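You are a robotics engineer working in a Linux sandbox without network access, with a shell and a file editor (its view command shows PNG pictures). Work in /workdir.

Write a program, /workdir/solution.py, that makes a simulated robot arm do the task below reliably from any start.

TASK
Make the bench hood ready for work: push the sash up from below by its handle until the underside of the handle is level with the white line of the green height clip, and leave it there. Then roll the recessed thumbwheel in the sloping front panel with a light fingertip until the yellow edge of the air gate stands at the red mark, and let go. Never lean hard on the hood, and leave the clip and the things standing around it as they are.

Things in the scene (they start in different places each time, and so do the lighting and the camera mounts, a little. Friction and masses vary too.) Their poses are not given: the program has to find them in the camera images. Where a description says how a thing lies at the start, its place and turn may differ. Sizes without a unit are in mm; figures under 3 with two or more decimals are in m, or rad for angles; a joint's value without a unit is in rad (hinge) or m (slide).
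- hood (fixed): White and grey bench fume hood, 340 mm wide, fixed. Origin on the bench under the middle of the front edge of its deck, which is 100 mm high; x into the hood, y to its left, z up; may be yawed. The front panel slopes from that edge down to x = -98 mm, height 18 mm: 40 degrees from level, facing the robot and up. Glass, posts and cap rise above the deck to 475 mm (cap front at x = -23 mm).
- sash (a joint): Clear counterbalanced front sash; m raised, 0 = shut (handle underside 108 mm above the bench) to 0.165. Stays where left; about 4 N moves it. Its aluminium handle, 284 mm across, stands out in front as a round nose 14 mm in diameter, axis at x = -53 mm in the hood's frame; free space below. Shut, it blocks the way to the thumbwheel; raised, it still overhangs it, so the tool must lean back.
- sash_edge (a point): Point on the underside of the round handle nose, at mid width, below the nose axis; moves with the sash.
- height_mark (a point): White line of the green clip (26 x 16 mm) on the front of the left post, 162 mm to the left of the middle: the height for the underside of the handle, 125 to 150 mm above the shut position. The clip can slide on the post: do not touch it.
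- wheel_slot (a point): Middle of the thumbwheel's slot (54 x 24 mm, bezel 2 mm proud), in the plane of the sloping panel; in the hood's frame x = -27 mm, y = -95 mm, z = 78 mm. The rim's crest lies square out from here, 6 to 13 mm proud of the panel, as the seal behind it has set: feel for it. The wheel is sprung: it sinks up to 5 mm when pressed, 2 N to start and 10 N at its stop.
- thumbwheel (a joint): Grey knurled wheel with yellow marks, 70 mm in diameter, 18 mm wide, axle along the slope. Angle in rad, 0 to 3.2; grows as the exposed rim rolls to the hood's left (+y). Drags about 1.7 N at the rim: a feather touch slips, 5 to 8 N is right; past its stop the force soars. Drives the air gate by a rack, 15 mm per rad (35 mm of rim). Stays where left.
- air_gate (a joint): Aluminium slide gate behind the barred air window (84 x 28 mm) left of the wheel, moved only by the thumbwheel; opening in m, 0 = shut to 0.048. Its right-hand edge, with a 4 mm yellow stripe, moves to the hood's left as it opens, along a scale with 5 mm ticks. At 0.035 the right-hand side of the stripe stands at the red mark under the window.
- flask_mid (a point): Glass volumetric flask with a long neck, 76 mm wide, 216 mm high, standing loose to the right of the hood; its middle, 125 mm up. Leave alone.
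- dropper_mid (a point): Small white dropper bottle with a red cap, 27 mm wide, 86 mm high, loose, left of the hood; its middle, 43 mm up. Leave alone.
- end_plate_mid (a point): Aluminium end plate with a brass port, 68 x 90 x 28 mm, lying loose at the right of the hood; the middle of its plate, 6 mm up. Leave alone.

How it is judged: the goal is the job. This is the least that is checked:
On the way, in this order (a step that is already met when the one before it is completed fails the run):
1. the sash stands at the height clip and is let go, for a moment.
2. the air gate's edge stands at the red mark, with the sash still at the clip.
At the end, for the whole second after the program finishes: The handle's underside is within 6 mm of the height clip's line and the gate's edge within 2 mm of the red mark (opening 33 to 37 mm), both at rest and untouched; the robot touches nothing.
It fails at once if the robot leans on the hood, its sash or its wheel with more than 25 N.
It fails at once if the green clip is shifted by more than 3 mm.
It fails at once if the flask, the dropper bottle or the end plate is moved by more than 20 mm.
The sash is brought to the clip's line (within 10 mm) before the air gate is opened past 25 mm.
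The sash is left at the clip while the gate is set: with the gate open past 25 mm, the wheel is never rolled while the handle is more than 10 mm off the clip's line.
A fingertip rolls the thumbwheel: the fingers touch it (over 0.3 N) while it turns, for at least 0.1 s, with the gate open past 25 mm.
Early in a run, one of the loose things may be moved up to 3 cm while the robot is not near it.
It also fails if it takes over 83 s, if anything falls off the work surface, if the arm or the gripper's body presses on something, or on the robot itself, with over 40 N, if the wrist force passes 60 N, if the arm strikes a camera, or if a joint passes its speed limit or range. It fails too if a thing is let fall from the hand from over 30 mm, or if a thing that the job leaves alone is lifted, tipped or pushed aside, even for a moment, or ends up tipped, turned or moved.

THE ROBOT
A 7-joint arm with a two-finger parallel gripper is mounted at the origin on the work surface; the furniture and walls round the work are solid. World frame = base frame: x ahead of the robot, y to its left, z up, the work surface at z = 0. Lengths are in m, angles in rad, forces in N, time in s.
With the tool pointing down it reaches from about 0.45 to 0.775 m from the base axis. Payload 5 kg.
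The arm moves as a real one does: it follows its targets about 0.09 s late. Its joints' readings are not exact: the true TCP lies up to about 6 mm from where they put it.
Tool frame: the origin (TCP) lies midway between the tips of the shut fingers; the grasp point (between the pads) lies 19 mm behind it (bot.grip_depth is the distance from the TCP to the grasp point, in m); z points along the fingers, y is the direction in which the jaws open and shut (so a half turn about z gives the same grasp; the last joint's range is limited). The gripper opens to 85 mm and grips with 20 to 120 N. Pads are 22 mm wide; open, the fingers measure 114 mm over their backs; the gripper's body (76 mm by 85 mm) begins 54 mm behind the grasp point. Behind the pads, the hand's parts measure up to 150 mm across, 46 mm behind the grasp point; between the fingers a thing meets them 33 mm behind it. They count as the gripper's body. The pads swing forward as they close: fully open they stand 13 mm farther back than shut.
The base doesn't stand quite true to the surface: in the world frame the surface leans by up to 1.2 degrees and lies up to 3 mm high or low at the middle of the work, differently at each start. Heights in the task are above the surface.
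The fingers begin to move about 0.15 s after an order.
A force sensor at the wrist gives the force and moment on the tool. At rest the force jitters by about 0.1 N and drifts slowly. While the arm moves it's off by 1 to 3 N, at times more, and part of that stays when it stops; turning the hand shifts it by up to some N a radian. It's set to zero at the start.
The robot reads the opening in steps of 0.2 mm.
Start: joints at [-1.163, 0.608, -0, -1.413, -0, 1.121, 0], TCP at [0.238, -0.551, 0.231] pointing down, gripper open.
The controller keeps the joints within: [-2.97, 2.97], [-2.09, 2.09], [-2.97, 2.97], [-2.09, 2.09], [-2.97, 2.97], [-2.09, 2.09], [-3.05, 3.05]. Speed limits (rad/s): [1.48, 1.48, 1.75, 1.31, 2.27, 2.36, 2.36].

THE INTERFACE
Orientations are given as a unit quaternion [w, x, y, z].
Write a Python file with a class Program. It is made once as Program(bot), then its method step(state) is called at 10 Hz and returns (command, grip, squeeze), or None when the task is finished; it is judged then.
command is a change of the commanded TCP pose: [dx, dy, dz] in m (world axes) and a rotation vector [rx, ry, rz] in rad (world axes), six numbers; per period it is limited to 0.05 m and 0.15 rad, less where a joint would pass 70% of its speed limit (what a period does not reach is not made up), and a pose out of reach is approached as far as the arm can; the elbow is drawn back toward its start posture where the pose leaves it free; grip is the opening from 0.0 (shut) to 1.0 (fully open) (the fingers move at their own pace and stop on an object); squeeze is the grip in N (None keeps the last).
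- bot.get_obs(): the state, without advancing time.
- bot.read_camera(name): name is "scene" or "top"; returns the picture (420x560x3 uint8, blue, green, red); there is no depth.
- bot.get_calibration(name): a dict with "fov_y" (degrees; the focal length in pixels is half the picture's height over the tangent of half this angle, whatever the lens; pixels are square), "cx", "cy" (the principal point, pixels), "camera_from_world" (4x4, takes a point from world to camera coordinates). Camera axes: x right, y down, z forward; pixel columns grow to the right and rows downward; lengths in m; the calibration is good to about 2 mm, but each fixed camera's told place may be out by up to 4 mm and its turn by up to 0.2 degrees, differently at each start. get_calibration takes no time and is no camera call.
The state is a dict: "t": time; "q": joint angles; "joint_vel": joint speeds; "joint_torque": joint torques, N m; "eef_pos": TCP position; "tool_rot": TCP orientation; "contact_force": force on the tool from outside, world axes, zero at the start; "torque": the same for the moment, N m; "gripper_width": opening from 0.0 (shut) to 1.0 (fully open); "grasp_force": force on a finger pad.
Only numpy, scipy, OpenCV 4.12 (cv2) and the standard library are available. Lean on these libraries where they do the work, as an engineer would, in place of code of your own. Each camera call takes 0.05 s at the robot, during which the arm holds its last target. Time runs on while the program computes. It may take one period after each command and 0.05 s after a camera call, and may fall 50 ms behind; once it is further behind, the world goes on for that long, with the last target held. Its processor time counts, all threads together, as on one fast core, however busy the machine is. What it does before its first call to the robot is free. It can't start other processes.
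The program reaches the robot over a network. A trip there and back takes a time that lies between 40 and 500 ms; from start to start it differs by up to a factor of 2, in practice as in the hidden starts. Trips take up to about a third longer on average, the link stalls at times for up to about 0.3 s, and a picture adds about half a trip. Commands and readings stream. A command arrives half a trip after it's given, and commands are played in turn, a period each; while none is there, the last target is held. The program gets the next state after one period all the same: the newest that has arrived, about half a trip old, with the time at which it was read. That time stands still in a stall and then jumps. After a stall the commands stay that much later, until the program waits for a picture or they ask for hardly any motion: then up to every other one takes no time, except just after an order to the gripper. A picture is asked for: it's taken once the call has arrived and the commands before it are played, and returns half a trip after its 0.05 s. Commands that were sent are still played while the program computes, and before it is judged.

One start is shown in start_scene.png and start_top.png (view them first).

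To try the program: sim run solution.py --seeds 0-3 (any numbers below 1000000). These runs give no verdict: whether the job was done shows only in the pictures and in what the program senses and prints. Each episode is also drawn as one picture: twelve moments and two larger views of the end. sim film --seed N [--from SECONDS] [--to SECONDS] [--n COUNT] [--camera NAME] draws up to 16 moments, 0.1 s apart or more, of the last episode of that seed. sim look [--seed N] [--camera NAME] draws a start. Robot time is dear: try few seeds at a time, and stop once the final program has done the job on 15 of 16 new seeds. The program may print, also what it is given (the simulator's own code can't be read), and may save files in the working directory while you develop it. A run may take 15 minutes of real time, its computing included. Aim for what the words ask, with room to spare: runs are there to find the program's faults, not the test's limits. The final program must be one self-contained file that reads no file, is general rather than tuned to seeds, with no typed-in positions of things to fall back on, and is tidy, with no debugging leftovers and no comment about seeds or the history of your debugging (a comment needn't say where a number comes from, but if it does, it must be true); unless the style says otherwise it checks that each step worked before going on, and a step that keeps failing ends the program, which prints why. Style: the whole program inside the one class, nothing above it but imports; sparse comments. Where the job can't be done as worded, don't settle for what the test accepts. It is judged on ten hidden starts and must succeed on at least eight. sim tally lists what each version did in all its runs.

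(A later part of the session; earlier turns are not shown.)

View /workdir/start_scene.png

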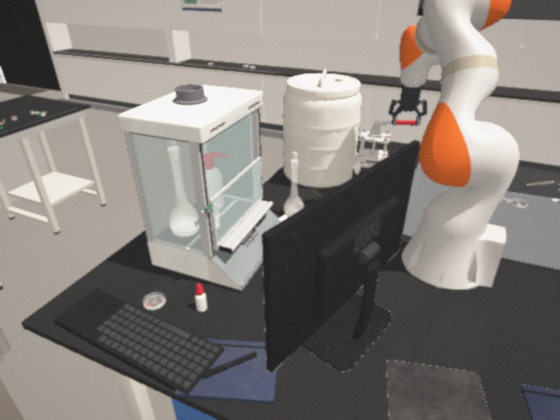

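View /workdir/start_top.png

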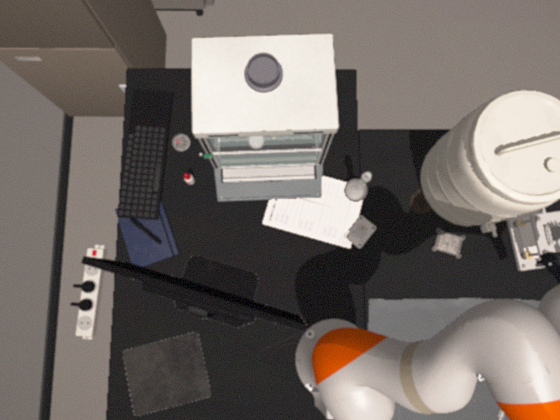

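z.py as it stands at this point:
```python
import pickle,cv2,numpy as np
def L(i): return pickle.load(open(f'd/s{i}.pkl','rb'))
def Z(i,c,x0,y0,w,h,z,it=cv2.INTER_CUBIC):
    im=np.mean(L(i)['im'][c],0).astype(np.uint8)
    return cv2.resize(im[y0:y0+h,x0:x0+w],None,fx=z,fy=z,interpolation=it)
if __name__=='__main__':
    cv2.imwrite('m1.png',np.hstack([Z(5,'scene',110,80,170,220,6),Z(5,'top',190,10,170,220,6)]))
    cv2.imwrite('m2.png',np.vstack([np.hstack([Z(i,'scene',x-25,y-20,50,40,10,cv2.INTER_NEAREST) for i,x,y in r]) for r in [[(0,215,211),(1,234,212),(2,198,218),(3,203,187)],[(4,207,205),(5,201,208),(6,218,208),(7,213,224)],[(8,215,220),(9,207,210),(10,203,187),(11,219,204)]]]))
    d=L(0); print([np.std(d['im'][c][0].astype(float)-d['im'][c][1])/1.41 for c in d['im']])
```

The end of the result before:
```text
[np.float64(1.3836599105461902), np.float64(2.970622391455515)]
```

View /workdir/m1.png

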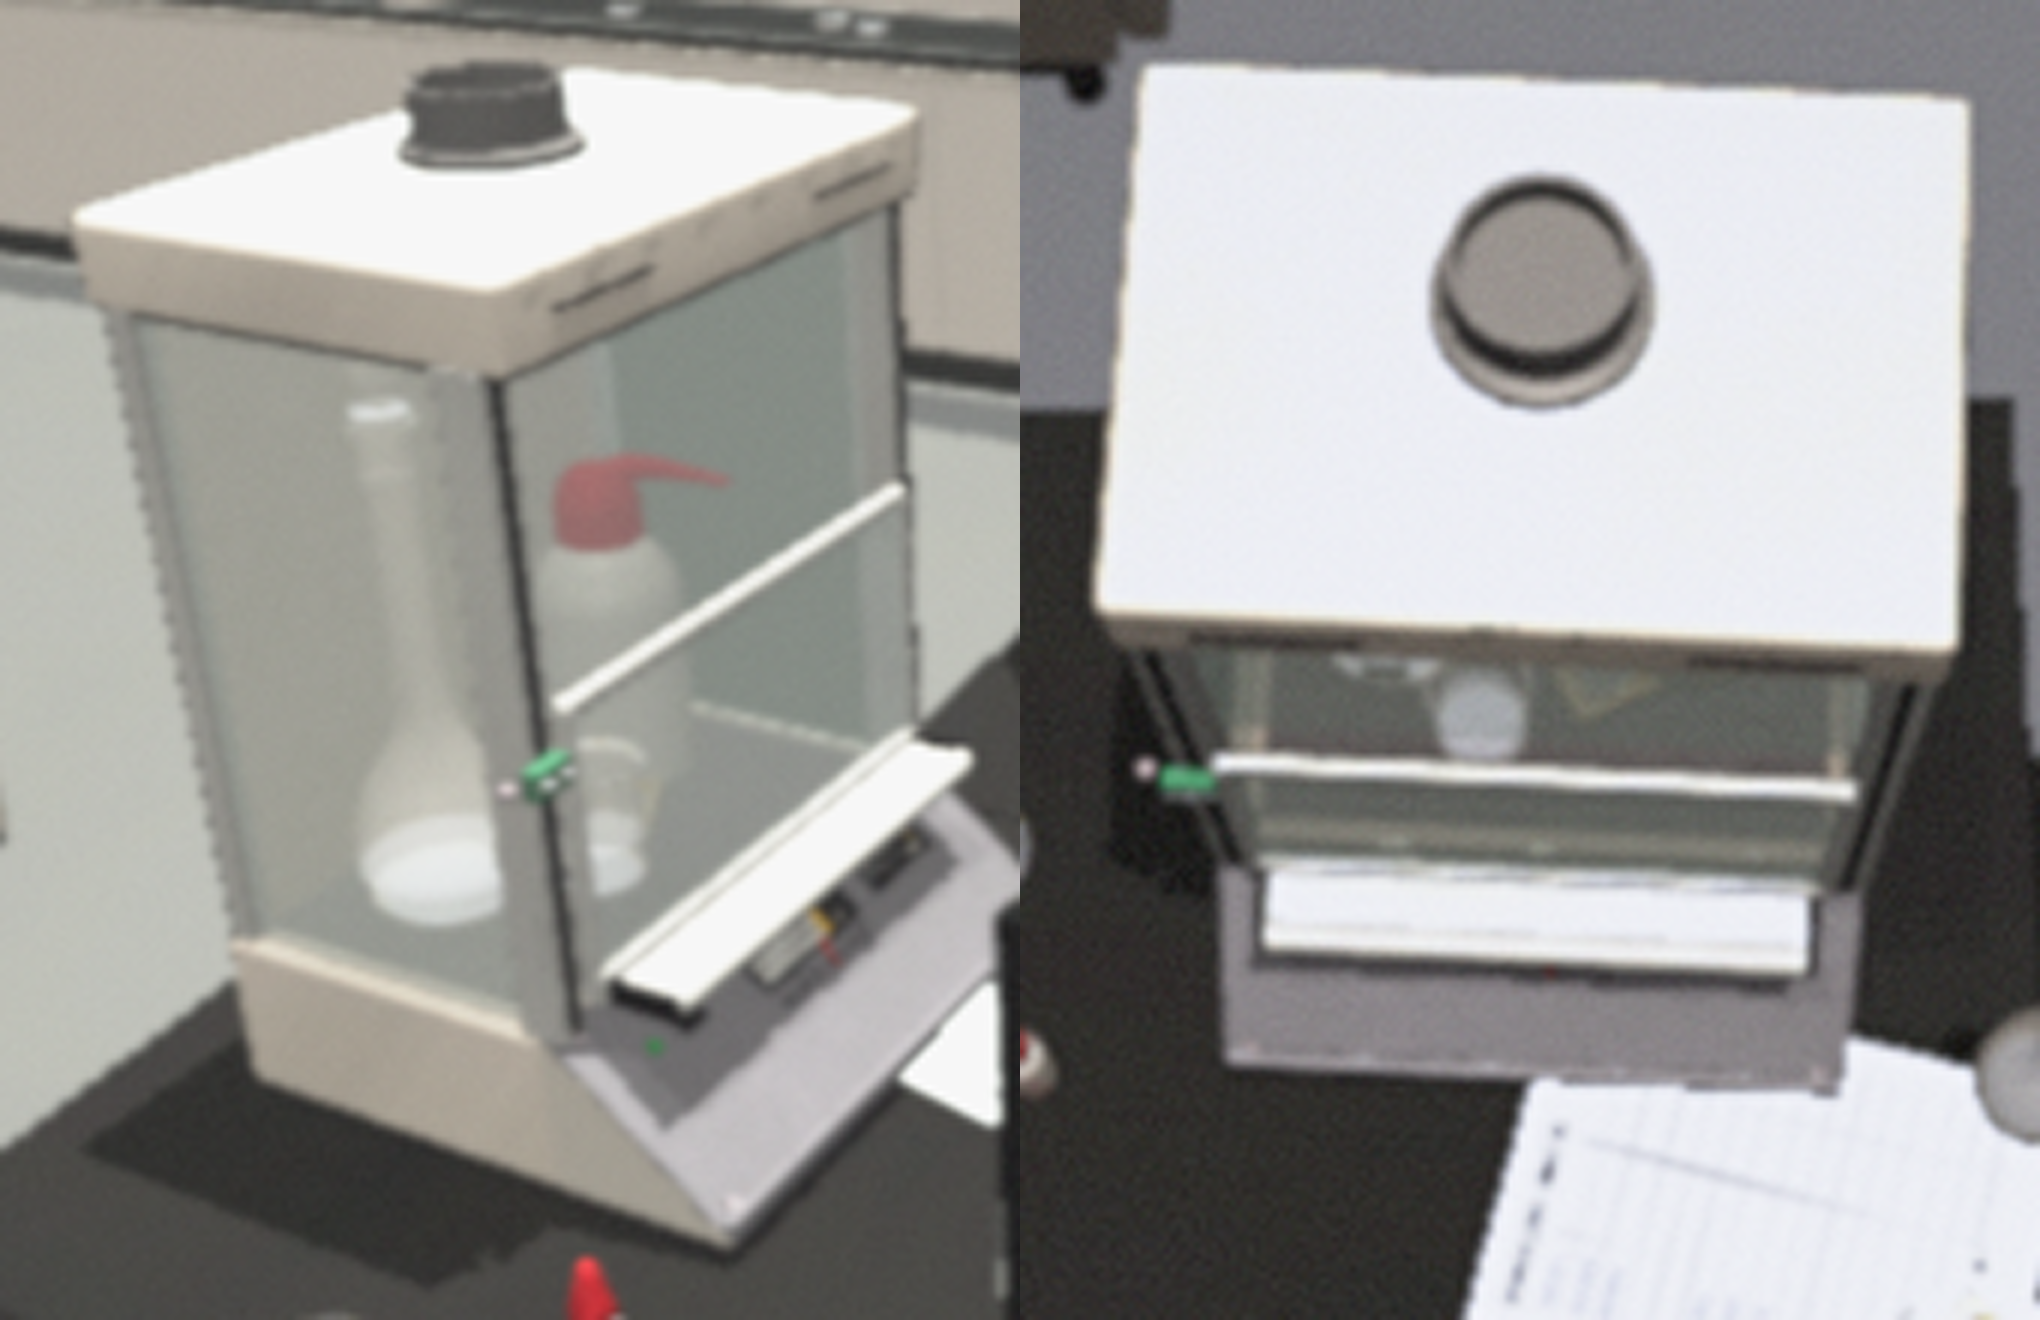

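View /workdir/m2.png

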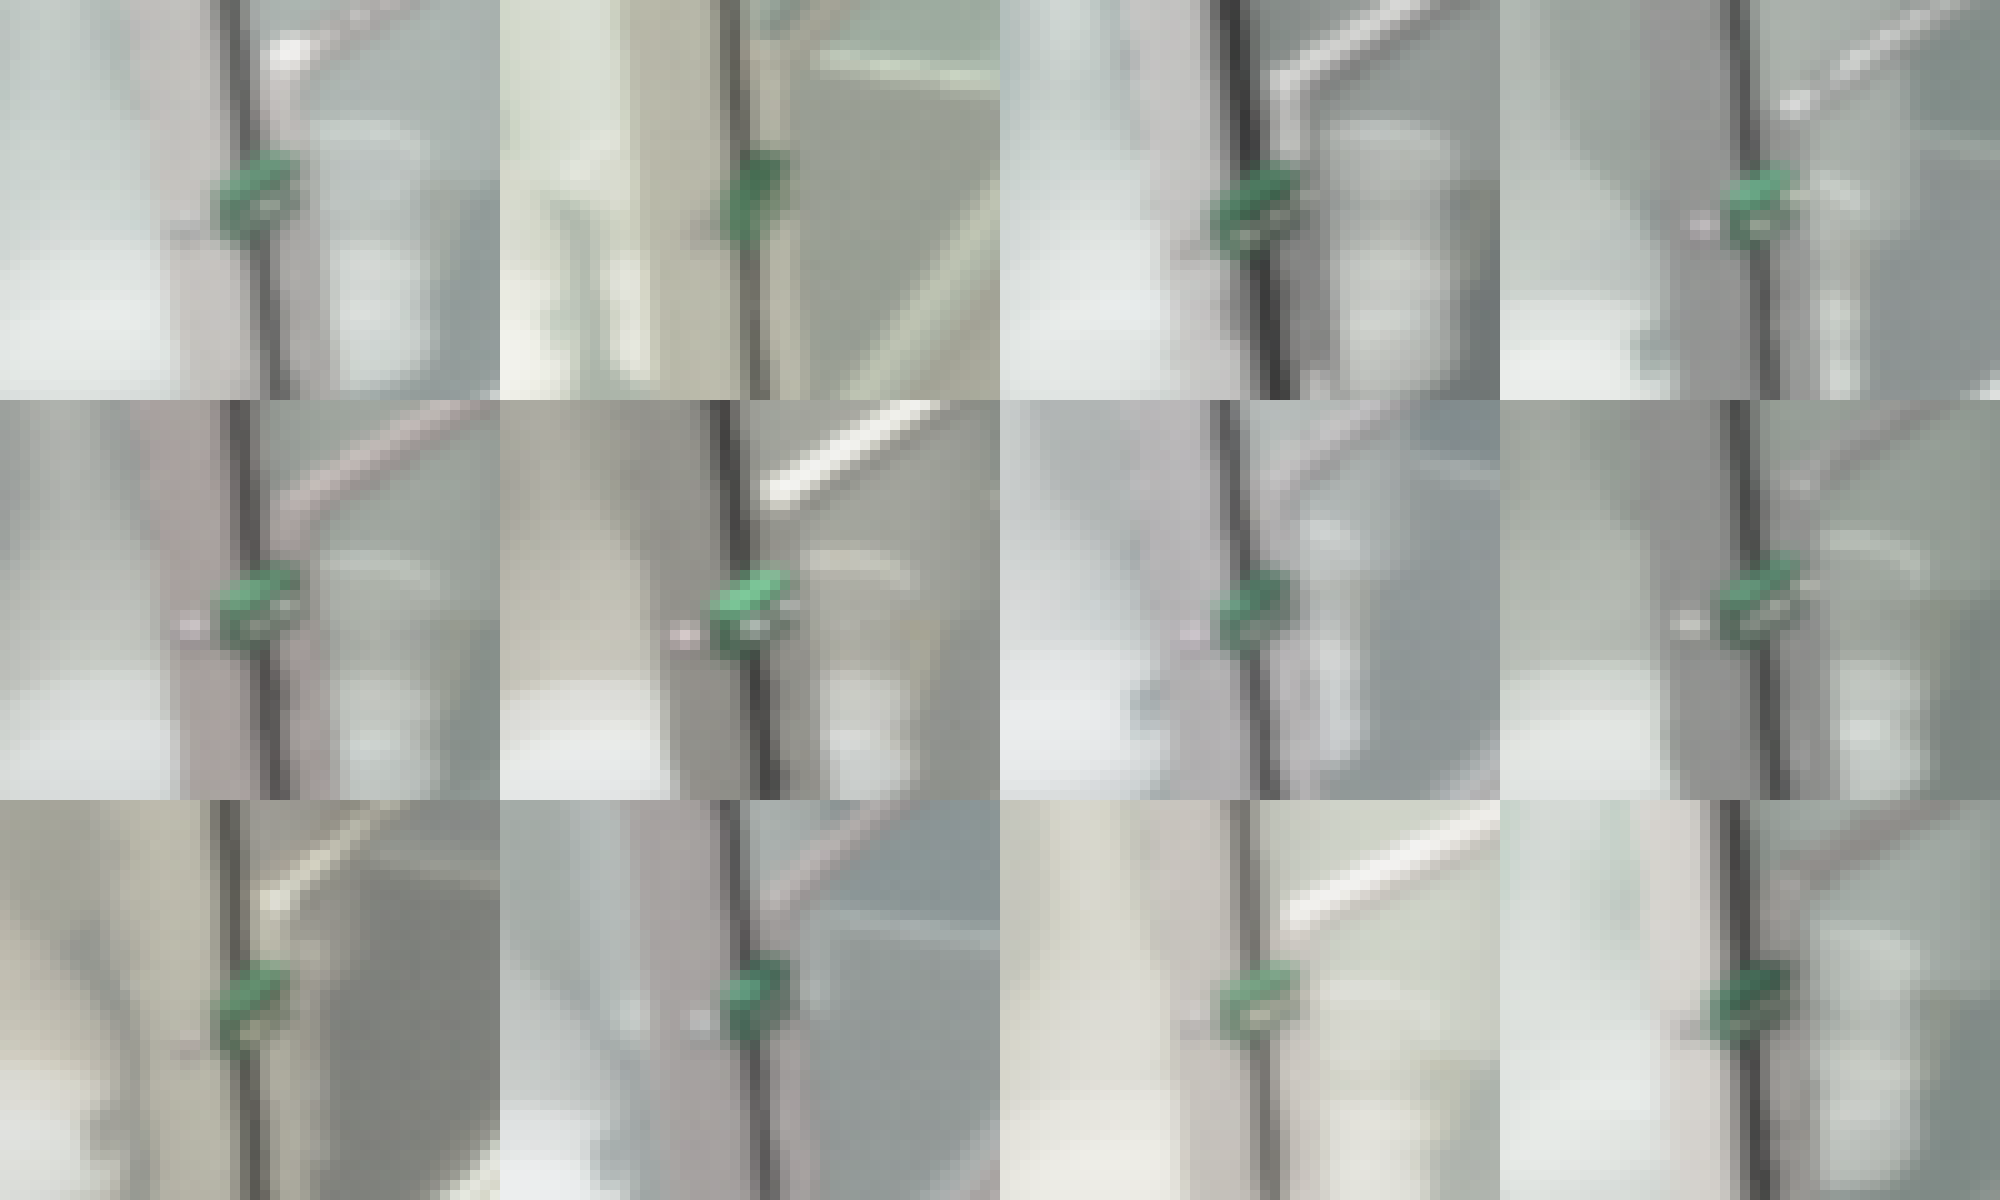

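```bash
cd /workdir; cat > g.py <<'E'
from z import *
def ray(k,u,v):
    f=210/np.tan(np.radians(k['fov_y'])/2);T=np.linalg.inv(k['camera_from_world'])
    d=T[:3,:3]@np.array([(u-k['cx'])/f,(v-k['cy'])/f,1]);return T[:3,3],d/np.linalg.norm(d)
def tri(a,b):
    t=np.linalg.lstsq(np.c_[a[1],-b[1]],b[0]-a[0],rcond=None)[0];p=a[0]+t[0]*a[1];q=b[0]+t[1]*b[1];return (p+q)/2,np.linalg.norm(p-q)
d=L(5);S=lambda x,y:ray(d['cal']['scene'],110+x/6-.42,80+y/6-.42);T=lambda x,y:ray(d['cal']['top'],190+(x-1020)/6-.42,10+y/6-.42)
P={}
for n,a,b in [('BL',(76,213),(1142,65)),('FL',(495,290),(1097,605)),('FR',(917,107),(1960,648)),('tipL',(735,1228),(1226,1062)),('clip',(547,770),(1187,780)),('noseL',(682,1000),(1266,942)),('noseR',(968,758),(1806,968)),('red',(835,960),(1550,972)),('railL',(558,706),(1215,762)),('railR',(900,488),(1855,792))]:
    P[n],e=tri(S(*a),T(*b));print(n,P[n].round(4),round(e,4))
y=P['FL']-P['FR'];y[2]=0;y/=np.linalg.norm(y);x=np.array([y[1],-y[0],0]);o=(P['FL']+P['FR'])/2+.023*x;o[2]=0
print(o,np.arctan2(x[1],x[0]))
for n in P:print(n,(np.array([x,y,[0,0,1]])@(P[n]-o)*1000).round(1))
cv2.imwrite('m1.png',np.hstack([Z(5,'scene',0,0,560,420,2),Z(5,'top',0,0,560,420,2)]))
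E
python3 g.py
```

View /workdir/m1.png

```text
BL [0.8806 0.327  0.4755] 0.0047
FL [0.6482 0.3417 0.4723] 0.0025
FR [0.626  0.0056 0.4706] 0.0091
tipL [0.5692 0.3553 0.0266] 0.0041
clip [0.6534 0.342  0.2515] 0.0048
noseL [0.6091 0.3208 0.1255] 0.005
noseR [0.5916 0.0438 0.1196] 0.0071
red [0.6085 0.1769 0.0599] 0.007
railL [0.6543 0.3256 0.2754] 0.0065
railR [0.6346 0.0294 0.2709] 0.0071
[0.66005939 0.17208768 0.        ] -0.06603912079141498
BL [209.9 169.1 475.5]
FL [-23.  168.4 472.3]
FR [ -23.  -168.4  470.6]
tipL [-102.8  176.8   26.6]
clip [-17.9 169.1 251.5]
noseL [-60.6 145.1 125.5]
noseR [ -59.8 -132.5  119.6]
red [-51.8   1.4  59.9]
railL [-15.8 152.8 275.4]
railR [ -16.  -144.   270.9]
```

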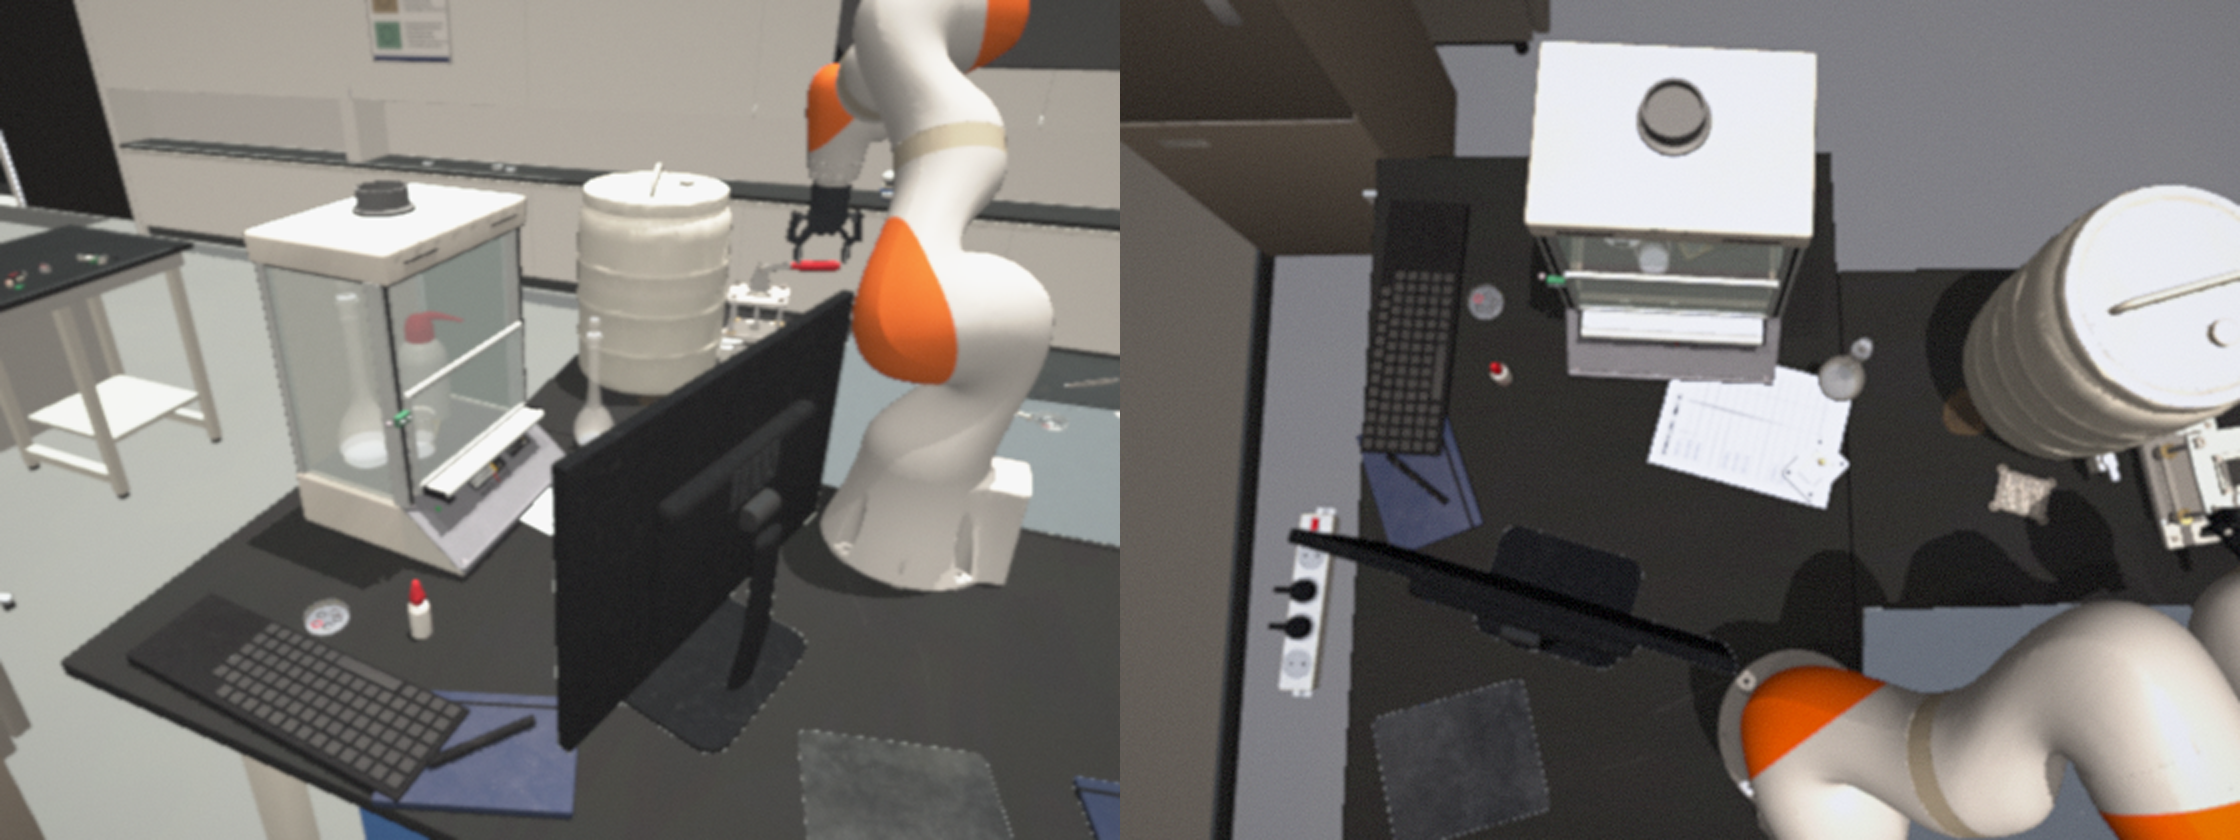

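```bash
cd /workdir; cat > dist.py <<'E'
# lens term from straightness of long edges
from z import *
from scipy.optimize import least_squares
from scipy.ndimage import map_coordinates
for c in('scene','top'):
  lines=[]
  for i in range(12):
    d=L(i);g=np.mean(d['im'][c],0).mean(2);k=d['cal'][c]
    segs=cv2.createLineSegmentDetector(cv2.LSD_REFINE_NONE).detect(cv2.GaussianBlur(g,(0,0),1.0).astype(np.uint8))[0][:,0]
    for s in segs:
        a,b=s[:2],s[2:];l=np.linalg.norm(b-a)
        if l<110: continue
        t=np.linspace(.04,.96,int(l))[:,None];p=a+t*(b-a);n=np.array([-(b-a)[1],(b-a)[0]])/l
        o=np.arange(-3,3.01,.25);q=p[:,None]+o[:,None]*n
        pr=map_coordinates(g,[q[...,1],q[...,0]],order=3,mode='nearest');gr=np.diff(pr,axis=1);gr*=np.sign(gr.sum())
        w=np.maximum(gr-.4*gr.max(1,keepdims=True),0)+1e-9;e=(w*(o[1:]-.125)).sum(1)/w.sum(1)
        lines.append(p+e[:,None]*n)
  f=210/np.tan(np.radians(k['fov_y'])/2)
  def res(x,p):
    xd=(p-[k['cx'],k['cy']])/f;u=xd.copy()
    for _ in range(8):r=(u**2).sum(1,keepdims=True);u=xd/(1+x[0]*r+(x[1] if len(x)>1 else 0)*r*r)
    u=u-u.mean(0);v=np.linalg.svd(u,full_matrices=False)[2];v[1]*=np.sign(v[1]@[1,1.2345]);return u@v[1]*f*np.std(xd@v[0])/np.std(u@v[0])
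  good=[p for p in lines if min(res([kk],p).std() for kk in(0,-.05,-.1))<.35]
  for x0 in([0.],[0.,0.]):
    r=least_squares(lambda x:np.concatenate([res(x,p) for p in good]),x0,loss='soft_l1',f_scale=.3);print(c,len(lines),len(good),r.x,r.cost,r.fun.std())
E
python3 dist.py
```

```text
scene 88 60 [0.00472868] 122.68540361284116 0.19272869025403677
scene 88 60 [ 0.03166984 -0.02907734] 121.54600355725591 0.1916238360043511
top 101 69 [-0.00058017] 186.96311122204122 0.1881200854038232
top 101 69 [ 0.0007543  -0.00181739] 186.95745470293215 0.18812097788305696
```

```bash
cd /workdir; cat > ba.py <<'E'
from z import *
from scipy.optimize import least_squares
from scipy.ndimage import map_coordinates
from scipy.spatial.transform import Rotation as Ro
G0=dict(w=172.,xf=-23.,xb=212.,zt=475.,zb=440.,wb=170.,xbb=205.,gx=-16.,gy=162.,zp=18.,xp=-98.,z0=0.,ks=0.,kt=0.,bev=1.,bl=.1)
def edges(g):
    w,xf,xb,zt,zb,wb=[g[k] for k in('w','xf','xb','zt','zb','wb')];b=g['bev']
    # camera, from, to, sign (brightness rises to the left of travel in image: +1), 0 = either; 2 = dark line
    return [('top',(xf,w-b,zt-b),(xb,w-b,zt-b),1),('top',(xb-b,w,zt-b),(xb-b,-w,zt-b),1),('top',(xb,-w+b,zt-b),(xf,-w+b,zt-b),1),
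     ('top',(xf,-w,zb),(xf,w,zb),1),
     ('top',(g['xp'],wb,g['zp']),(0,wb,100),1),('top',(g['xp'],30,g['zp']),(g['xp'],wb,g['zp']),1),
     ('top',(g['xp'],-wb,g['zp']),(g['xp'],-100,g['zp']),0),('top',(-30,-wb,75),(g['xp'],-wb,g['zp']),0),
     ('scene',(g['gx'],g['gy'],290),(g['gx'],g['gy'],425),2),('scene',(g['gx'],g['gy'],120),(g['gx'],g['gy'],220),2),
     ('scene',(-80,wb,g['z0']),(g['xbb'],wb,g['z0']),1),('scene',(g['xbb'],wb,5),(g['xbb'],wb,95),1),
     ('scene',(xf,w,zb),(xf,-w,zb),0),('scene',(xb,w,zb),(xf+40,w,zb),0),('scene',(xb-b,w,zt-b),(xb-b,0,zt-b),0),
     ('scene',(xf+b,w,zt-b),(xf+b,-w,zt-b),0),('scene',(xf,w-b,zt-b),(xb,w-b,zt-b),0),('scene',(xb,-w+b,zt-b),(xf,-w+b,zt-b),0),
     ('scene',(g['xp'],wb,g['zp']),(0,wb,100),0)]
def proj(x,cal,c,P,g):
    R=Ro.from_rotvec([x[4],x[5],0])*Ro.from_rotvec([0,0,x[2]])
    W=R.apply(P/1000)+[x[0],x[1],x[3]+x[4]*(x[1]-.1)-x[5]*(x[0]-.55)]
    k=cal[c];T=k['camera_from_world'];e=x[6:12] if c=='top' else x[12:18]
    C=Ro.from_rotvec(e[3:]).apply(W@T[:3,:3].T+T[:3,3])+e[:3]
    u=C[:,:2]/C[:,2:];u=u*(1+g['k'+c[0]]*(u**2).sum(1,keepdims=True))
    return u*210/np.tan(np.radians(k['fov_y'])/2)+[k['cx'],k['cy']]+g.get('pp',0)
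SIG=np.array([1,1,1,.002,.009,.009]+([.0025]*3+[.002]*3)*2)
def init(d):
    g=d['im']['top'][0].min(2);k=d['cal']['top'];f=210/np.tan(np.radians(k['fov_y'])/2);T=np.linalg.inv(k['camera_from_world']);best=None
    for th in range(110,230,15):
        for c in cv2.findContours(cv2.morphologyEx((g>th).astype(np.uint8),cv2.MORPH_OPEN,np.ones((7,7))),cv2.RETR_EXTERNAL,cv2.CHAIN_APPROX_NONE)[0]:
            if len(c)<200: continue
            r=np.c_[(c[:,0]-[k['cx'],k['cy']])/f,np.ones(len(c))]@T[:3,:3].T;p=(T[:3,3]+r*((.475-T[2,3])/r[:,2:]))[:,:2].astype(np.float32)
            ce,(a,b),an=cv2.minAreaRect(p)
            if a>b:a,b,an=b,a,an+90
            s=abs(a-.235)+abs(b-.34)+(1-cv2.contourArea(p)/a/b)*.3
            if best is None or s<best[0]:best=(s,ce,a,b,np.radians((an+90)%180-90))
    s,ce,a,b,an=best;x=np.zeros(18);x[:2]=np.array(ce)-.094*np.array([np.cos(an),np.sin(an)]);x[2]=an;return x
TT=np.linspace(.08,.92,24)[:,None]
def pts(e): return np.array(e[1])+TT*(np.array(e[2])-e[1])
def meas(x,d,g,rng):
    M=[]
    for e in edges(g):
        p=proj(x,d['cal'],e[0],pts(e),g);t=p[-1]-p[0];l=np.linalg.norm(t);n=np.array([-t[1],t[0]])/l
        o=np.arange(-rng-1,rng+1.01,.25);q=p[:,None]+o[:,None]*n
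        pr=map_coordinates(d['g'][e[0]],[q[...,1],q[...,0]],order=3,mode='nearest')
        gr=pr[:,8:]+pr[:,:-8]-2*pr[:,4:-4] if e[3]==2 else pr[:,6:-2]-pr[:,2:-6]
        gr=np.abs(gr) if e[3]==0 else gr
        j=gr.argmax(1);ok=(j>0)&(j<gr.shape[1]-1)&(gr.max(1)>7);j=j.clip(1,gr.shape[1]-2);i=np.arange(len(j))
        a,b,c=gr[i,j-1],gr[i,j],gr[i,j+1];off=o[4:-4][j]+.125*(a-c)/np.minimum(a+c-2*b,-1e-6)
        M.append((p+off.clip(-rng,rng)[:,None]*n,n,ok))
    return M
def resid(x,d,g,M,split=False):
    E=edges(g);r=[None]*len(E)
    for c in('top','scene'):
        I=[i for i,e in enumerate(E) if e[0]==c];p=proj(x,d['cal'],c,np.vstack([pts(E[i]) for i in I]),g).reshape(len(I),-1,2)
        for i,pp in zip(I,p): r[i]=((pp-M[i][0])@M[i][1])*M[i][2]
    if split:return r
    r=np.concatenate(r);r=np.sign(r)*np.sqrt(np.log1p((r/.5)**2))*.5
    return np.r_[r,x[3:]/SIG[3:]]
def load(i):
    d=L(i);d['g']={c:np.mean(d['im'][c],0).mean(2) for c in d['im']};return d
def fit(d,g,x=None,rs=(7,4,2.5,1.5)):
    x=init(d) if x is None else x
    for rng in rs:
        M=meas(x,d,g,rng);x=least_squares(resid,x,args=(d,g,M),x_scale=np.minimum(SIG,.01),max_nfev=15).x
    return x,M
def draw(d,x,g,c,box,z=4,extra=[]):
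    im=cv2.resize(d['im'][c][0],None,fx=z,fy=z,interpolation=cv2.INTER_CUBIC)
    for e in edges(g)+extra:
        if e[0]==c:
            for p in proj(x,d['cal'],c,pts(e),g):cv2.circle(im,tuple(np.round((p+.5)*z-.5).astype(int)),1,(0,0,255),-1)
    return im[box[1]*z:box[3]*z,box[0]*z:box[2]*z]
if __name__=='__main__':
    D=[load(i) for i in range(12)];g=dict(G0);X=[None]*12
    keys=['w','xb','zb','xbb','gx','gy','z0','ks','kt','bev','zp','wb'];sg=np.array([5,10,10,10,5,2,3,.1,.1,2,1,1])
    for it in range(3):
        F=[fit(d,g,x,(7,4,2.5) if it<2 else (2,1.5)) for d,x in zip(D,X)];X=[f[0] for f in F]
        def R(v):
            gg=dict(g,**dict(zip(keys,v[:len(keys)])));xs=v[len(keys):].reshape(12,18)
            return np.concatenate([resid(x,d,gg,f[1]) for x,d,f in zip(xs,D,F)]+[(v[:len(keys)]-[G0[k] for k in keys])/sg])
        v=np.r_[[g[k] for k in keys],np.ravel(X)];n=len(resid(X[0],D[0],g,F[0][1]));S=np.zeros((12*n+len(keys),len(v)),bool);S[:,:len(keys)]=1
        for i in range(12):S[i*n:i*n+n,len(keys)+18*i:len(keys)+18*i+18]=1
        r=least_squares(R,v,jac_sparsity=S,x_scale=np.r_[sg,np.tile(np.minimum(SIG,.01),12)],max_nfev=25,tr_options=dict(atol=1e-10,btol=1e-10,maxiter=2000));v=r.x
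        g.update(zip(keys,v));X=list(v[len(keys):].reshape(12,18));print(r.cost,{k:round(float(g[k]),3) for k in keys})
    np.set_printoptions(precision=1,suppress=True,linewidth=200)
    for x in X:print(x*1000)
    RR=[resid(x,d,g,f[1],True) for x,d,f in zip(X,D,F)]
    np.set_printoptions(precision=2)
    for j,e in enumerate(edges(g)):print(j,e[0],np.array([np.median(r[j]) for r in RR]),np.array([f[1][j][2].mean() for f in F]).mean().round(2))
    pickle.dump((g,X),open('ba.pkl','wb'))
    cv2.imwrite('m1.png',np.vstack([np.hstack([draw(D[i],X[i],g,'scene',(110,70,320,320)),draw(D[i],X[i],g,'top',(160,0,390,250))]) for i in(1,5)]))
E
time python3 ba.py
```

View /workdir/m1.png

```text
264.18912524885747 {'w': 174.284, 'xb': 225.434, 'zb': 438.118, 'xbb': 209.994, 'gx': -9.705, 'gy': 161.848, 'z0': 2.586, 'ks': 0.019, 'kt': -0.063, 'bev': 3.14, 'zp': 17.247, 'wb': 170.464}
253.7976352259484 {'w': 174.443, 'xb': 226.929, 'zb': 437.816, 'xbb': 210.687, 'gx': -8.455, 'gy': 161.439, 'z0': 12.204, 'ks': 0.02, 'kt': -0.064, 'bev': 3.493, 'zp': 17.381, 'wb': 170.481}
206.61833160115333 {'w': 174.408, 'xb': 226.897, 'zb': 438.092, 'xbb': 210.547, 'gx': -8.769, 'gy': 161.759, 'z0': 12.798, 'ks': 0.02, 'kt': -0.065, 'bev': 3.447, 'zp': 17.432, 'wb': 170.478}
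[ 550.9  167.4 -148.6   -0.5    9.9   -2.    -0.1   -2.1    0.9    1.9   -0.9   -0.2    2.1    0.5   -0.6   -0.1    1.9   -0. ]
[582.1 192.5 129.   -2.6  -3.   12.6   0.1   1.    0.7  -1.5  -2.4  -0.1  -0.9   2.7   1.9   0.1   0.4  -0.8]
[ 573.7  233.6 -124.3   -2.    13.7   -7.5    0.1   -0.8   -0.1    1.5   -0.5    0.2    0.6    3.1    1.3   -2.7    0.6   -0.5]
[688.7  95.2  23.8   0.1   2.  -19.    1.2  -0.4  -1.6  -0.3  -0.2   0.6  -0.4   1.9  -0.2   0.4  -1.1   0.7]
[ 593.2  198.2 -129.5   -0.5   -5.1   10.6    0.7    1.1    2.5   -0.4   -0.5    1.1   -0.9   -1.4   -1.2    2.    -0.5   -1.9]
[654.8 180.1 -69.6  -1.4  11.6  -3.2   2.    0.3   1.3  -0.8  -1.2   1.6  -0.9   1.6  -1.1   1.3  -1.3  -1. ]
[619.  144.7 -39.7   0.7   1.   11.4   1.    0.   -0.4  -0.4   0.1  -0.   -0.5  -0.2  -1.1   0.8  -0.   -0.2]
[558.7 216.8 -86.2  -0.5  12.4 -14.5   1.3  -1.1  -0.1   1.9  -2.    0.4   0.4   1.8  -0.9   0.7   1.   -1.1]
[596.7 226.   80.   -0.3  -3.1   3.5   0.9   0.8   0.5  -0.9  -0.6  -0.2  -1.1   0.2  -0.4   1.2  -0.   -0.3]
[629.4 155.3  78.8  -1.4  -7.5   9.    1.1  -2.3   0.1   1.1  -0.7   0.3   1.8   3.   -0.4  -0.4   1.5  -0.5]
[ 664.4  122.1 -111.5   -0.2    6.3    9.1    0.9   -1.2   -0.5    0.2   -0.6    0.3    0.5    1.5   -0.6   -0.     0.5   -0.1]
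[ 567.9  172.  -140.    -2.8   -6.4   -5.5   -0.3    1.6    4.2   -0.2   -0.    -0.2   -0.5   -0.3    0.4   -0.3    0.2   -0.7]
0 top [-0.06 -0.16  0.05 -0.2  -0.11 -0.45 -0.11 -0.05 -0.05 -0.4  -0.47  0.05] 1.0
1 top [-0.01 -0.1  -0.03  0.11 -0.02  0.03  0.11 -0.04  0.08  0.19  0.2  -0.22] 1.0
2 top [-0.08  0.21  0.12 -0.04  0.02  0.07  0.03  0.31  0.1  -0.12 -0.22  0.  ] 1.0
3 top [0. 0. 0. 0. 0. 0. 0. 0. 0. 0. 0. 0.] 0.13
4 top [ 0.04  0.14  0.    0.25  0.01  0.2   0.02  0.17  0.01  0.16  0.21 -0.13] 1.0
5 top [ 0.02  0.11 -0.05  0.07 -0.07  0.02  0.09  0.07  0.06  0.1   0.11 -0.07] 0.94
6 top [-0.11 -0.08 -0.01  0.02  0.07 -0.02  0.01 -0.26 -0.12 -0.07  0.09 -0.21] 1.0
7 top [-0.06 -0.33 -0.06  0.06 -0.27 -0.22 -0.   -0.17 -0.27 -0.04  0.07 -0.16] 1.0
8 scene [ 0.    0.08 -0.04  0.   -0.01  0.01 -0.06  0.07  0.04 -0.08 -0.06 -0.03] 1.0
9 scene [ 0.    0.12 -0.04  0.17  0.05  0.08 -0.02  0.05 -0.   -0.03 -0.04  0.02] 1.0
10 scene [ 0.04 -0.11 -0.03  0.01  0.05  0.06 -0.03  0.07 -0.12 -0.04 -0.09 -0.05] 0.99
11 scene [-0.03  0.01  0.08  0.05  0.09  0.09  0.02 -0.08 -0.   -0.05 -0.03 -0.01] 0.97
12 scene [ 0.03  0.58  0.   -0.08  0.06  0.01  0.2  -0.03 -1.03  0.31  0.05 -0.08] 0.85
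13 scene [-0.01 -0.13  0.23 -0.1   0.   -0.    0.05 -0.02  0.   -0.12 -0.16  0.01] 0.87
14 scene [-0.1  -0.08 -0.3   0.54 -0.08  0.24 -0.15  0.14 -0.19  0.15  0.1  -0.55] 0.96
15 scene [-0.09 -0.38  0.06 -0.34 -0.   -0.45 -0.05 -0.23  0.17 -0.1  -0.09  0.45] 1.0
16 scene [0.04 0.1  0.18 0.11 0.24 0.35 0.17 0.21 0.07 0.26 0.06 0.  ] 0.91
17 scene [0.33 0.82 0.   1.21 0.34 0.54 0.47 0.46 0.5  1.02 0.32 0.  ] 0.86
18 scene [ 0.   -0.04  0.08 -0.48 -0.06 -0.29  0.55 -0.1   0.29  0.77  0.86  0.12] 0.9

real	0m43.:00s
user	0m41.557s
sys	0m4.176s
```

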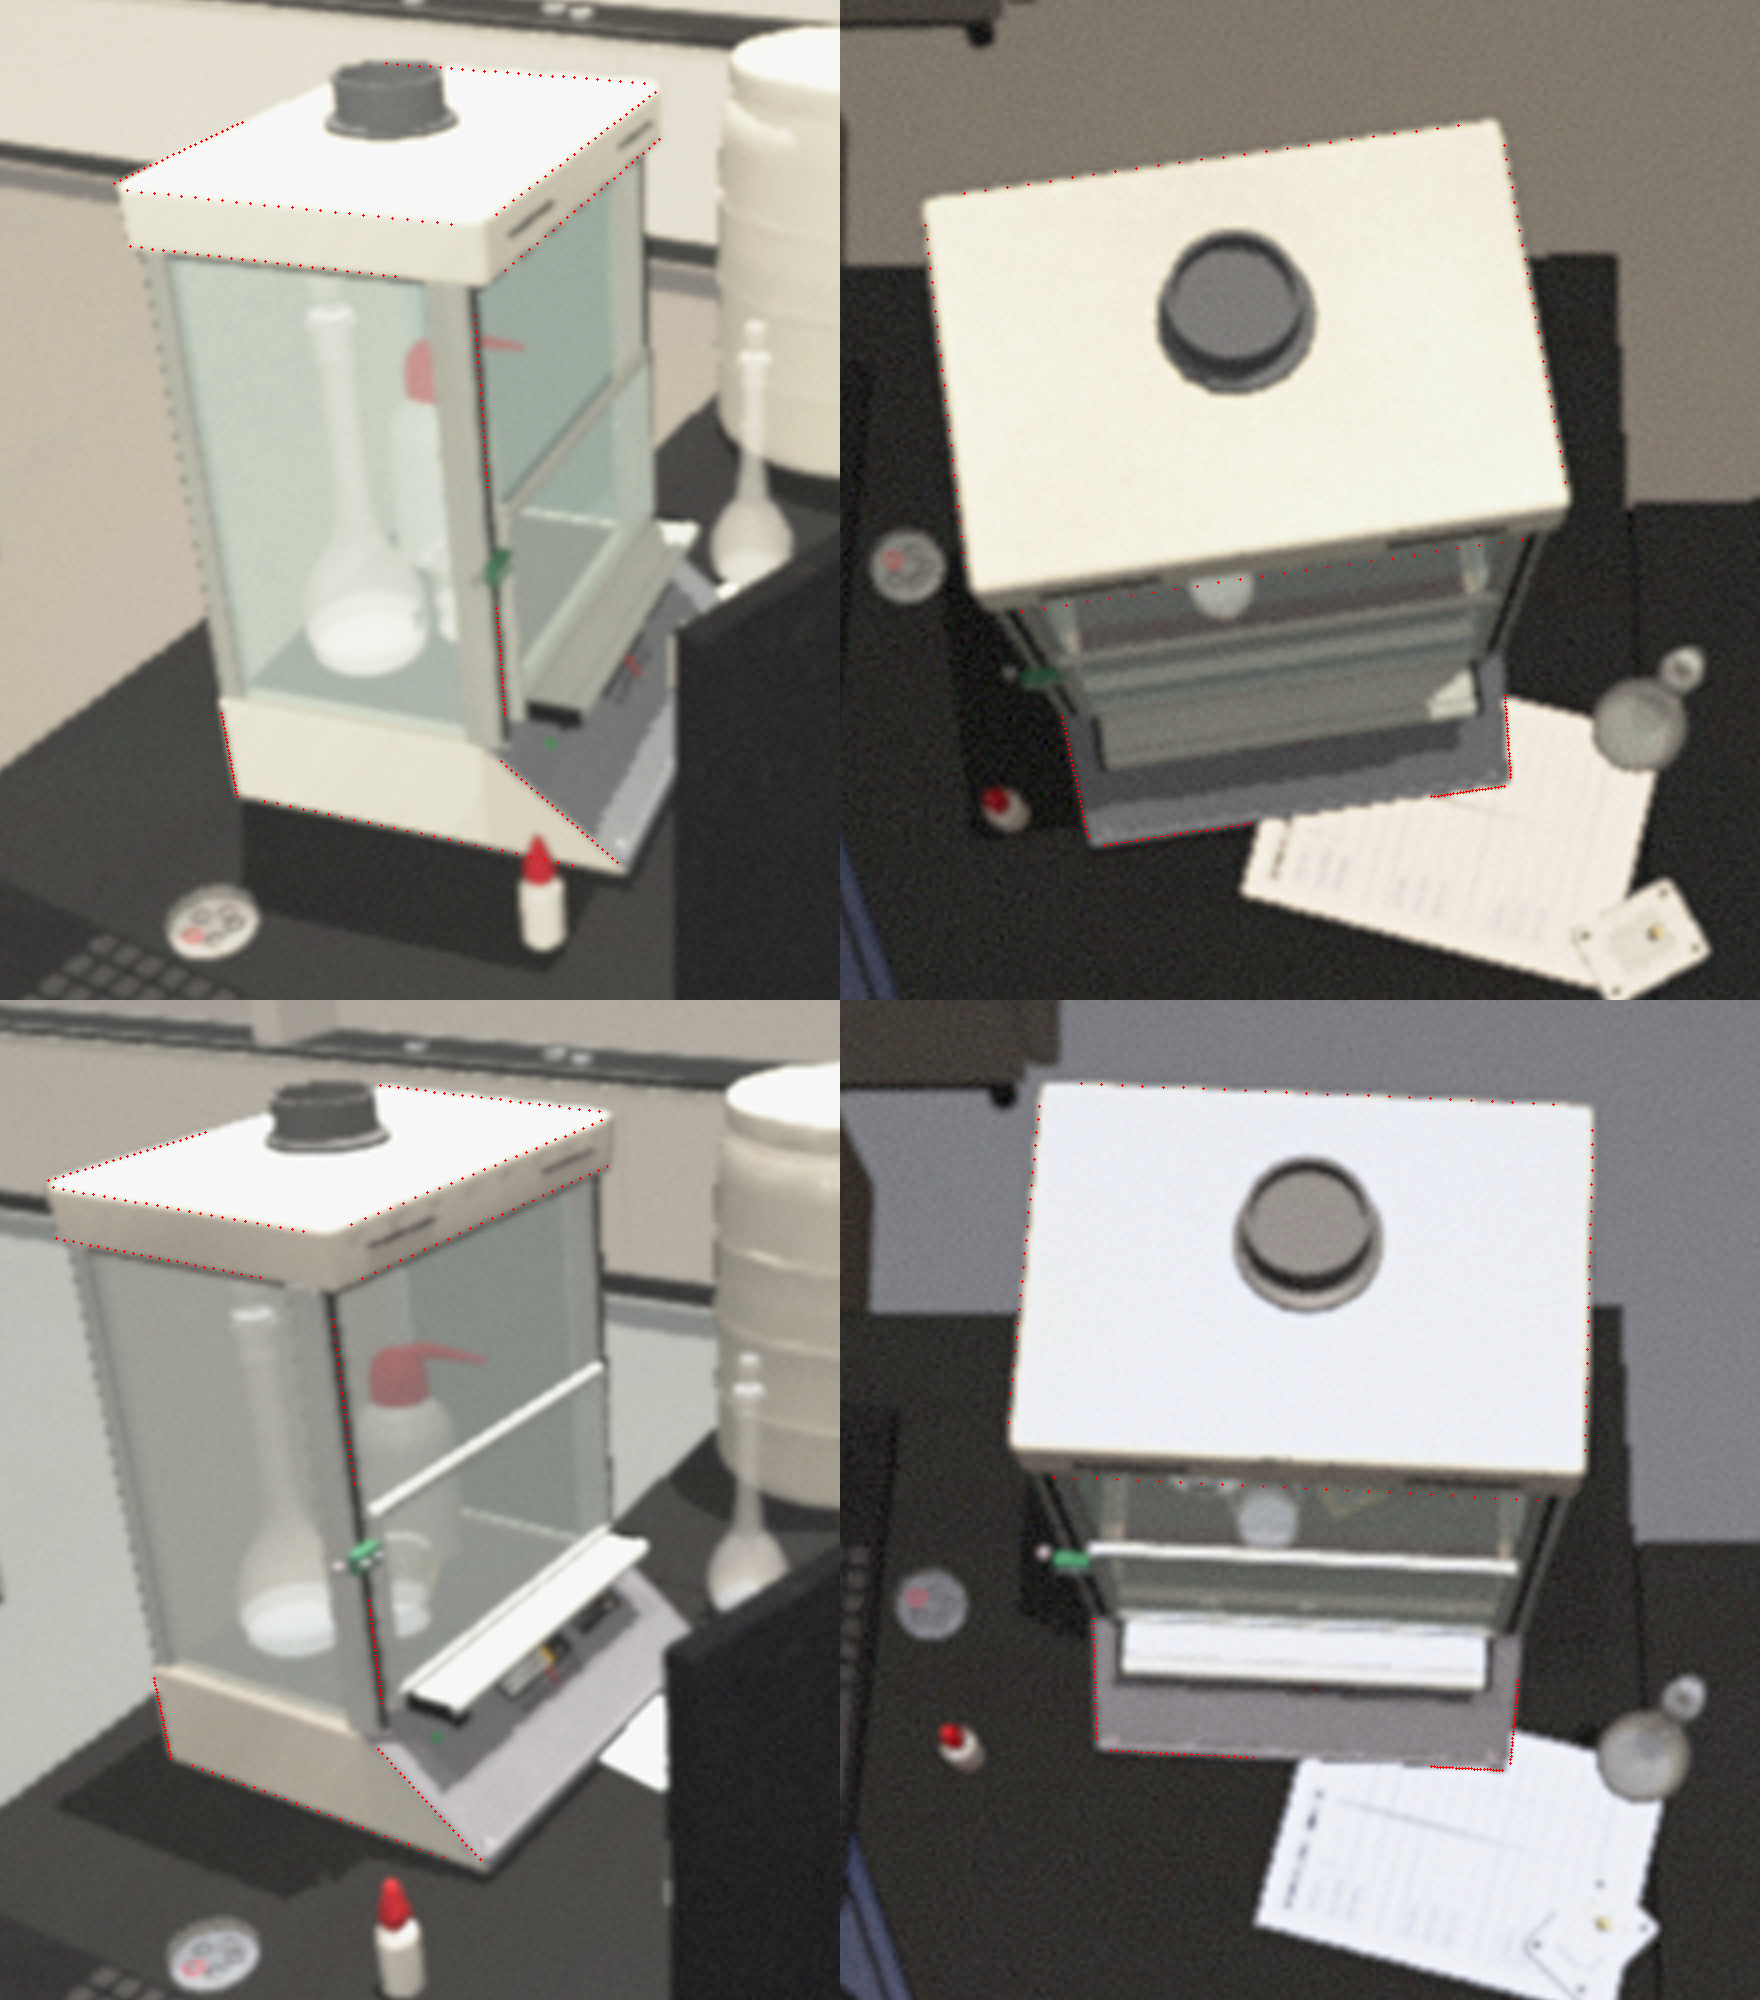

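```bash
cd /workdir; python3 - <<'E'
s=open('ba.py').read()
s=s.replace("('top',(xf,-w,zb),(xf,w,zb),1),","('top',(xf+b,-w,zt-b),(xf+b,w,zt-b),1),")
s=s.replace("G0=dict(w=172.,xf=-23.,xb=212.,zt=475.,zb=440.,wb=170.,xbb=205.,gx=-16.,gy=162.,zp=18.,xp=-98.,z0=0.,ks=0.,kt=0.,bev=1.,bl=.1)","G0=dict(w=174.,xf=-20.,xb=222.,zt=475.,zb=438.,wb=170.,xbb=210.,gx=-9.,gy=162.,zp=18.,xp=-98.,z0=10.,ks=0.,kt=0.,bev=2.,bl=.1)")
s=s.replace("'zp','wb'];sg=np.array([5,10,10,10,5,2,3,.1,.1,2,1,1])","'zp','wb','xf','zt'];sg=np.array([5,10,10,10,5,2,10,.1,.1,2,1,1,10,10])")
s=s.replace(".094*",".10*")
open('ba.py','w').write(s)
E
python3 ba.py
```

```text
225.6865556688765 {'w': 171.904, 'xb': 223.189, 'zb': 436.188, 'xbb': 210.176, 'gx': -7.648, 'gy': 161.415, 'z0': 13.805, 'ks': 0.041, 'kt': -0.05, 'bev': 0.954, 'zp': 16.959, 'wb': 170.43, 'xf': -19.554, 'zt': 471.773}
235.4298550367563 {'w': 171.529, 'xb': 223.099, 'zb': 435.696, 'xbb': 209.78, 'gx': -7.749, 'gy': 161.275, 'z0': 13.591, 'ks': 0.045, 'kt': -0.047, 'bev': 0.841, 'zp': 16.999, 'wb': 170.427, 'xf': -19.369, 'zt': 471.224}
188.39381716540154 {'w': 171.512, 'xb': 223.087, 'zb': 435.82, 'xbb': 209.616, 'gx': -7.811, 'gy': 161.222, 'z0': 13.659, 'ks': 0.045, 'kt': -0.047, 'bev': 0.821, 'zp': 17.054, 'wb': 170.411, 'xf': -19.383, 'zt': 471.131}
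[ 550.3  168.3 -148.1   -0.1   10.9    0.3    0.2   -3.1    0.7    1.7   -0.5   -0.2    2.9    0.7   -1.1   -0.1    1.9    0.8]
[581.5 193.3 130.4  -2.3  -1.5  13.5   0.    0.5   0.4  -1.4  -2.   -0.1  -0.4   2.6   1.7  -0.2   0.4  -0.3]
[ 573.   234.1 -124.5   -1.7   14.2   -5.4    0.3   -1.6   -0.2    1.5   -0.2    0.2    1.2    3.2    0.8   -2.6    0.8   -0. ]
[687.7  95.9  24.2   0.2   1.8 -20.6   1.5  -0.5  -1.6   0.3  -0.    0.6  -0.5   1.8  -0.6   0.3  -0.9   0.3]
[ 592.4  198.9 -129.5   -0.1   -4.3   11.9    0.8    0.5    2.1   -0.3   -0.2    1.    -0.5   -1.3   -1.6    1.8   -0.4   -1.5]
[654.1 180.5 -69.1  -1.1  12.2  -3.2   2.1   0.2   1.1  -0.4  -1.    1.4  -0.9   1.5  -1.4   1.2  -1.   -1.1]
[618.2 145.3 -38.8   1.1   1.6  11.1   1.2  -0.2  -0.8  -0.    0.3   0.   -0.4  -0.2  -1.4   0.7   0.1  -0.4]
[558.1 217.5 -85.5  -0.2  13.3 -12.9   1.6  -1.8  -0.3   1.8  -1.7   0.3   0.9   1.9  -1.4   0.8   1.2  -0.5]
[596.  226.7  80.8  -0.   -2.3   4.8   1.    0.3   0.3  -0.7  -0.3  -0.4  -0.7   0.1  -0.9   1.1   0.2  -0. ]
[629.1 155.9  80.8  -1.3  -5.9  12.    0.7  -3.    0.3   0.9  -0.2   0.2   2.6   2.8  -0.5  -0.7   1.6   0.4]
[ 664.   122.7 -110.2   -0.1    7.6   10.7    0.8   -1.5   -0.2    0.2   -0.3    0.1    0.9    1.4   -0.9   -0.2    0.6    0.2]
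[ 567.1  172.8 -139.7   -2.2   -5.9   -5.     0.     1.     3.6    0.1    0.3   -0.1   -0.3   -0.2   -0.    -0.3    0.2   -0.6]
0 top [-0.04 -0.06  0.06 -0.33 -0.06 -0.46 -0.1   0.02 -0.06 -0.25 -0.36  0.05] 1.0
1 top [-0.04 -0.06 -0.08  0.26  0.    0.12  0.19 -0.08  0.03  0.05  0.14 -0.13] 1.0
2 top [-0.03  0.16  0.14 -0.12  0.07  0.07  0.    0.32  0.17 -0.09 -0.23 -0.05] 1.0
3 top [-0.11 -0.07 -0.03  0.17 -0.02  0.07  0.08 -0.07 -0.01 -0.12  0.06  0.  ] 1.0
4 top [ 0.    0.08 -0.02  0.21 -0.03  0.17 -0.01  0.15 -0.01  0.13  0.22 -0.18] 1.0
5 top [ 0.04  0.09 -0.02  0.03 -0.05  0.    0.07  0.08  0.05  0.07  0.06 -0.05] 0.94
6 top [-0.06 -0.01 -0.    0.02  0.09 -0.    0.05 -0.2  -0.06  0.03  0.13 -0.17] 1.0
7 top [-0.06 -0.32 -0.07  0.04 -0.29 -0.23 -0.09 -0.18 -0.28  0.09  0.11 -0.17] 1.0
8 scene [-0.03  0.08 -0.08  0.02 -0.03  0.02 -0.06  0.06  0.02 -0.13 -0.11 -0.04] 1.0
9 scene [ 0.03  0.09 -0.    0.18  0.07  0.1  -0.01  0.07  0.01 -0.   -0.01  0.02] 1.0
10 scene [ 0.03 -0.12 -0.03  0.03  0.06  0.09  0.01  0.07 -0.08 -0.03 -0.04 -0.02] 0.99
11 scene [-0.01  0.03  0.07  0.    0.08  0.01 -0.   -0.11  0.   -0.04 -0.06  0.02] 0.96
12 scene [-0.03  0.26  0.   -0.09  0.06  0.06  0.14 -0.08 -1.12  0.13  0.07 -0.1 ] 0.84
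13 scene [ 0.02 -0.1   0.18 -0.09  0.    0.    0.08  0.    0.   -0.02 -0.13  0.02] 0.86
14 scene [-0.1  -0.14 -0.28  0.27 -0.07  0.19 -0.18  0.17 -0.17  0.19  0.08 -0.46] 0.96
15 scene [-0.09 -0.36  0.07 -0.27 -0.01 -0.38 -0.01 -0.21  0.15 -0.15 -0.07  0.47] 1.0
16 scene [-0.04  0.08  0.11  0.12  0.22  0.33  0.15  0.18  0.08  0.23  0.06  0.  ] 0.92
17 scene [0.44 0.92 0.05 1.09 0.41 0.63 0.47 0.57 0.62 1.01 0.43 0.  ] 0.85
18 scene [ 0.    0.    0.09 -0.49 -0.06 -0.26  0.58 -0.08  0.35  0.86  0.9   0.1 ] 0.89
```

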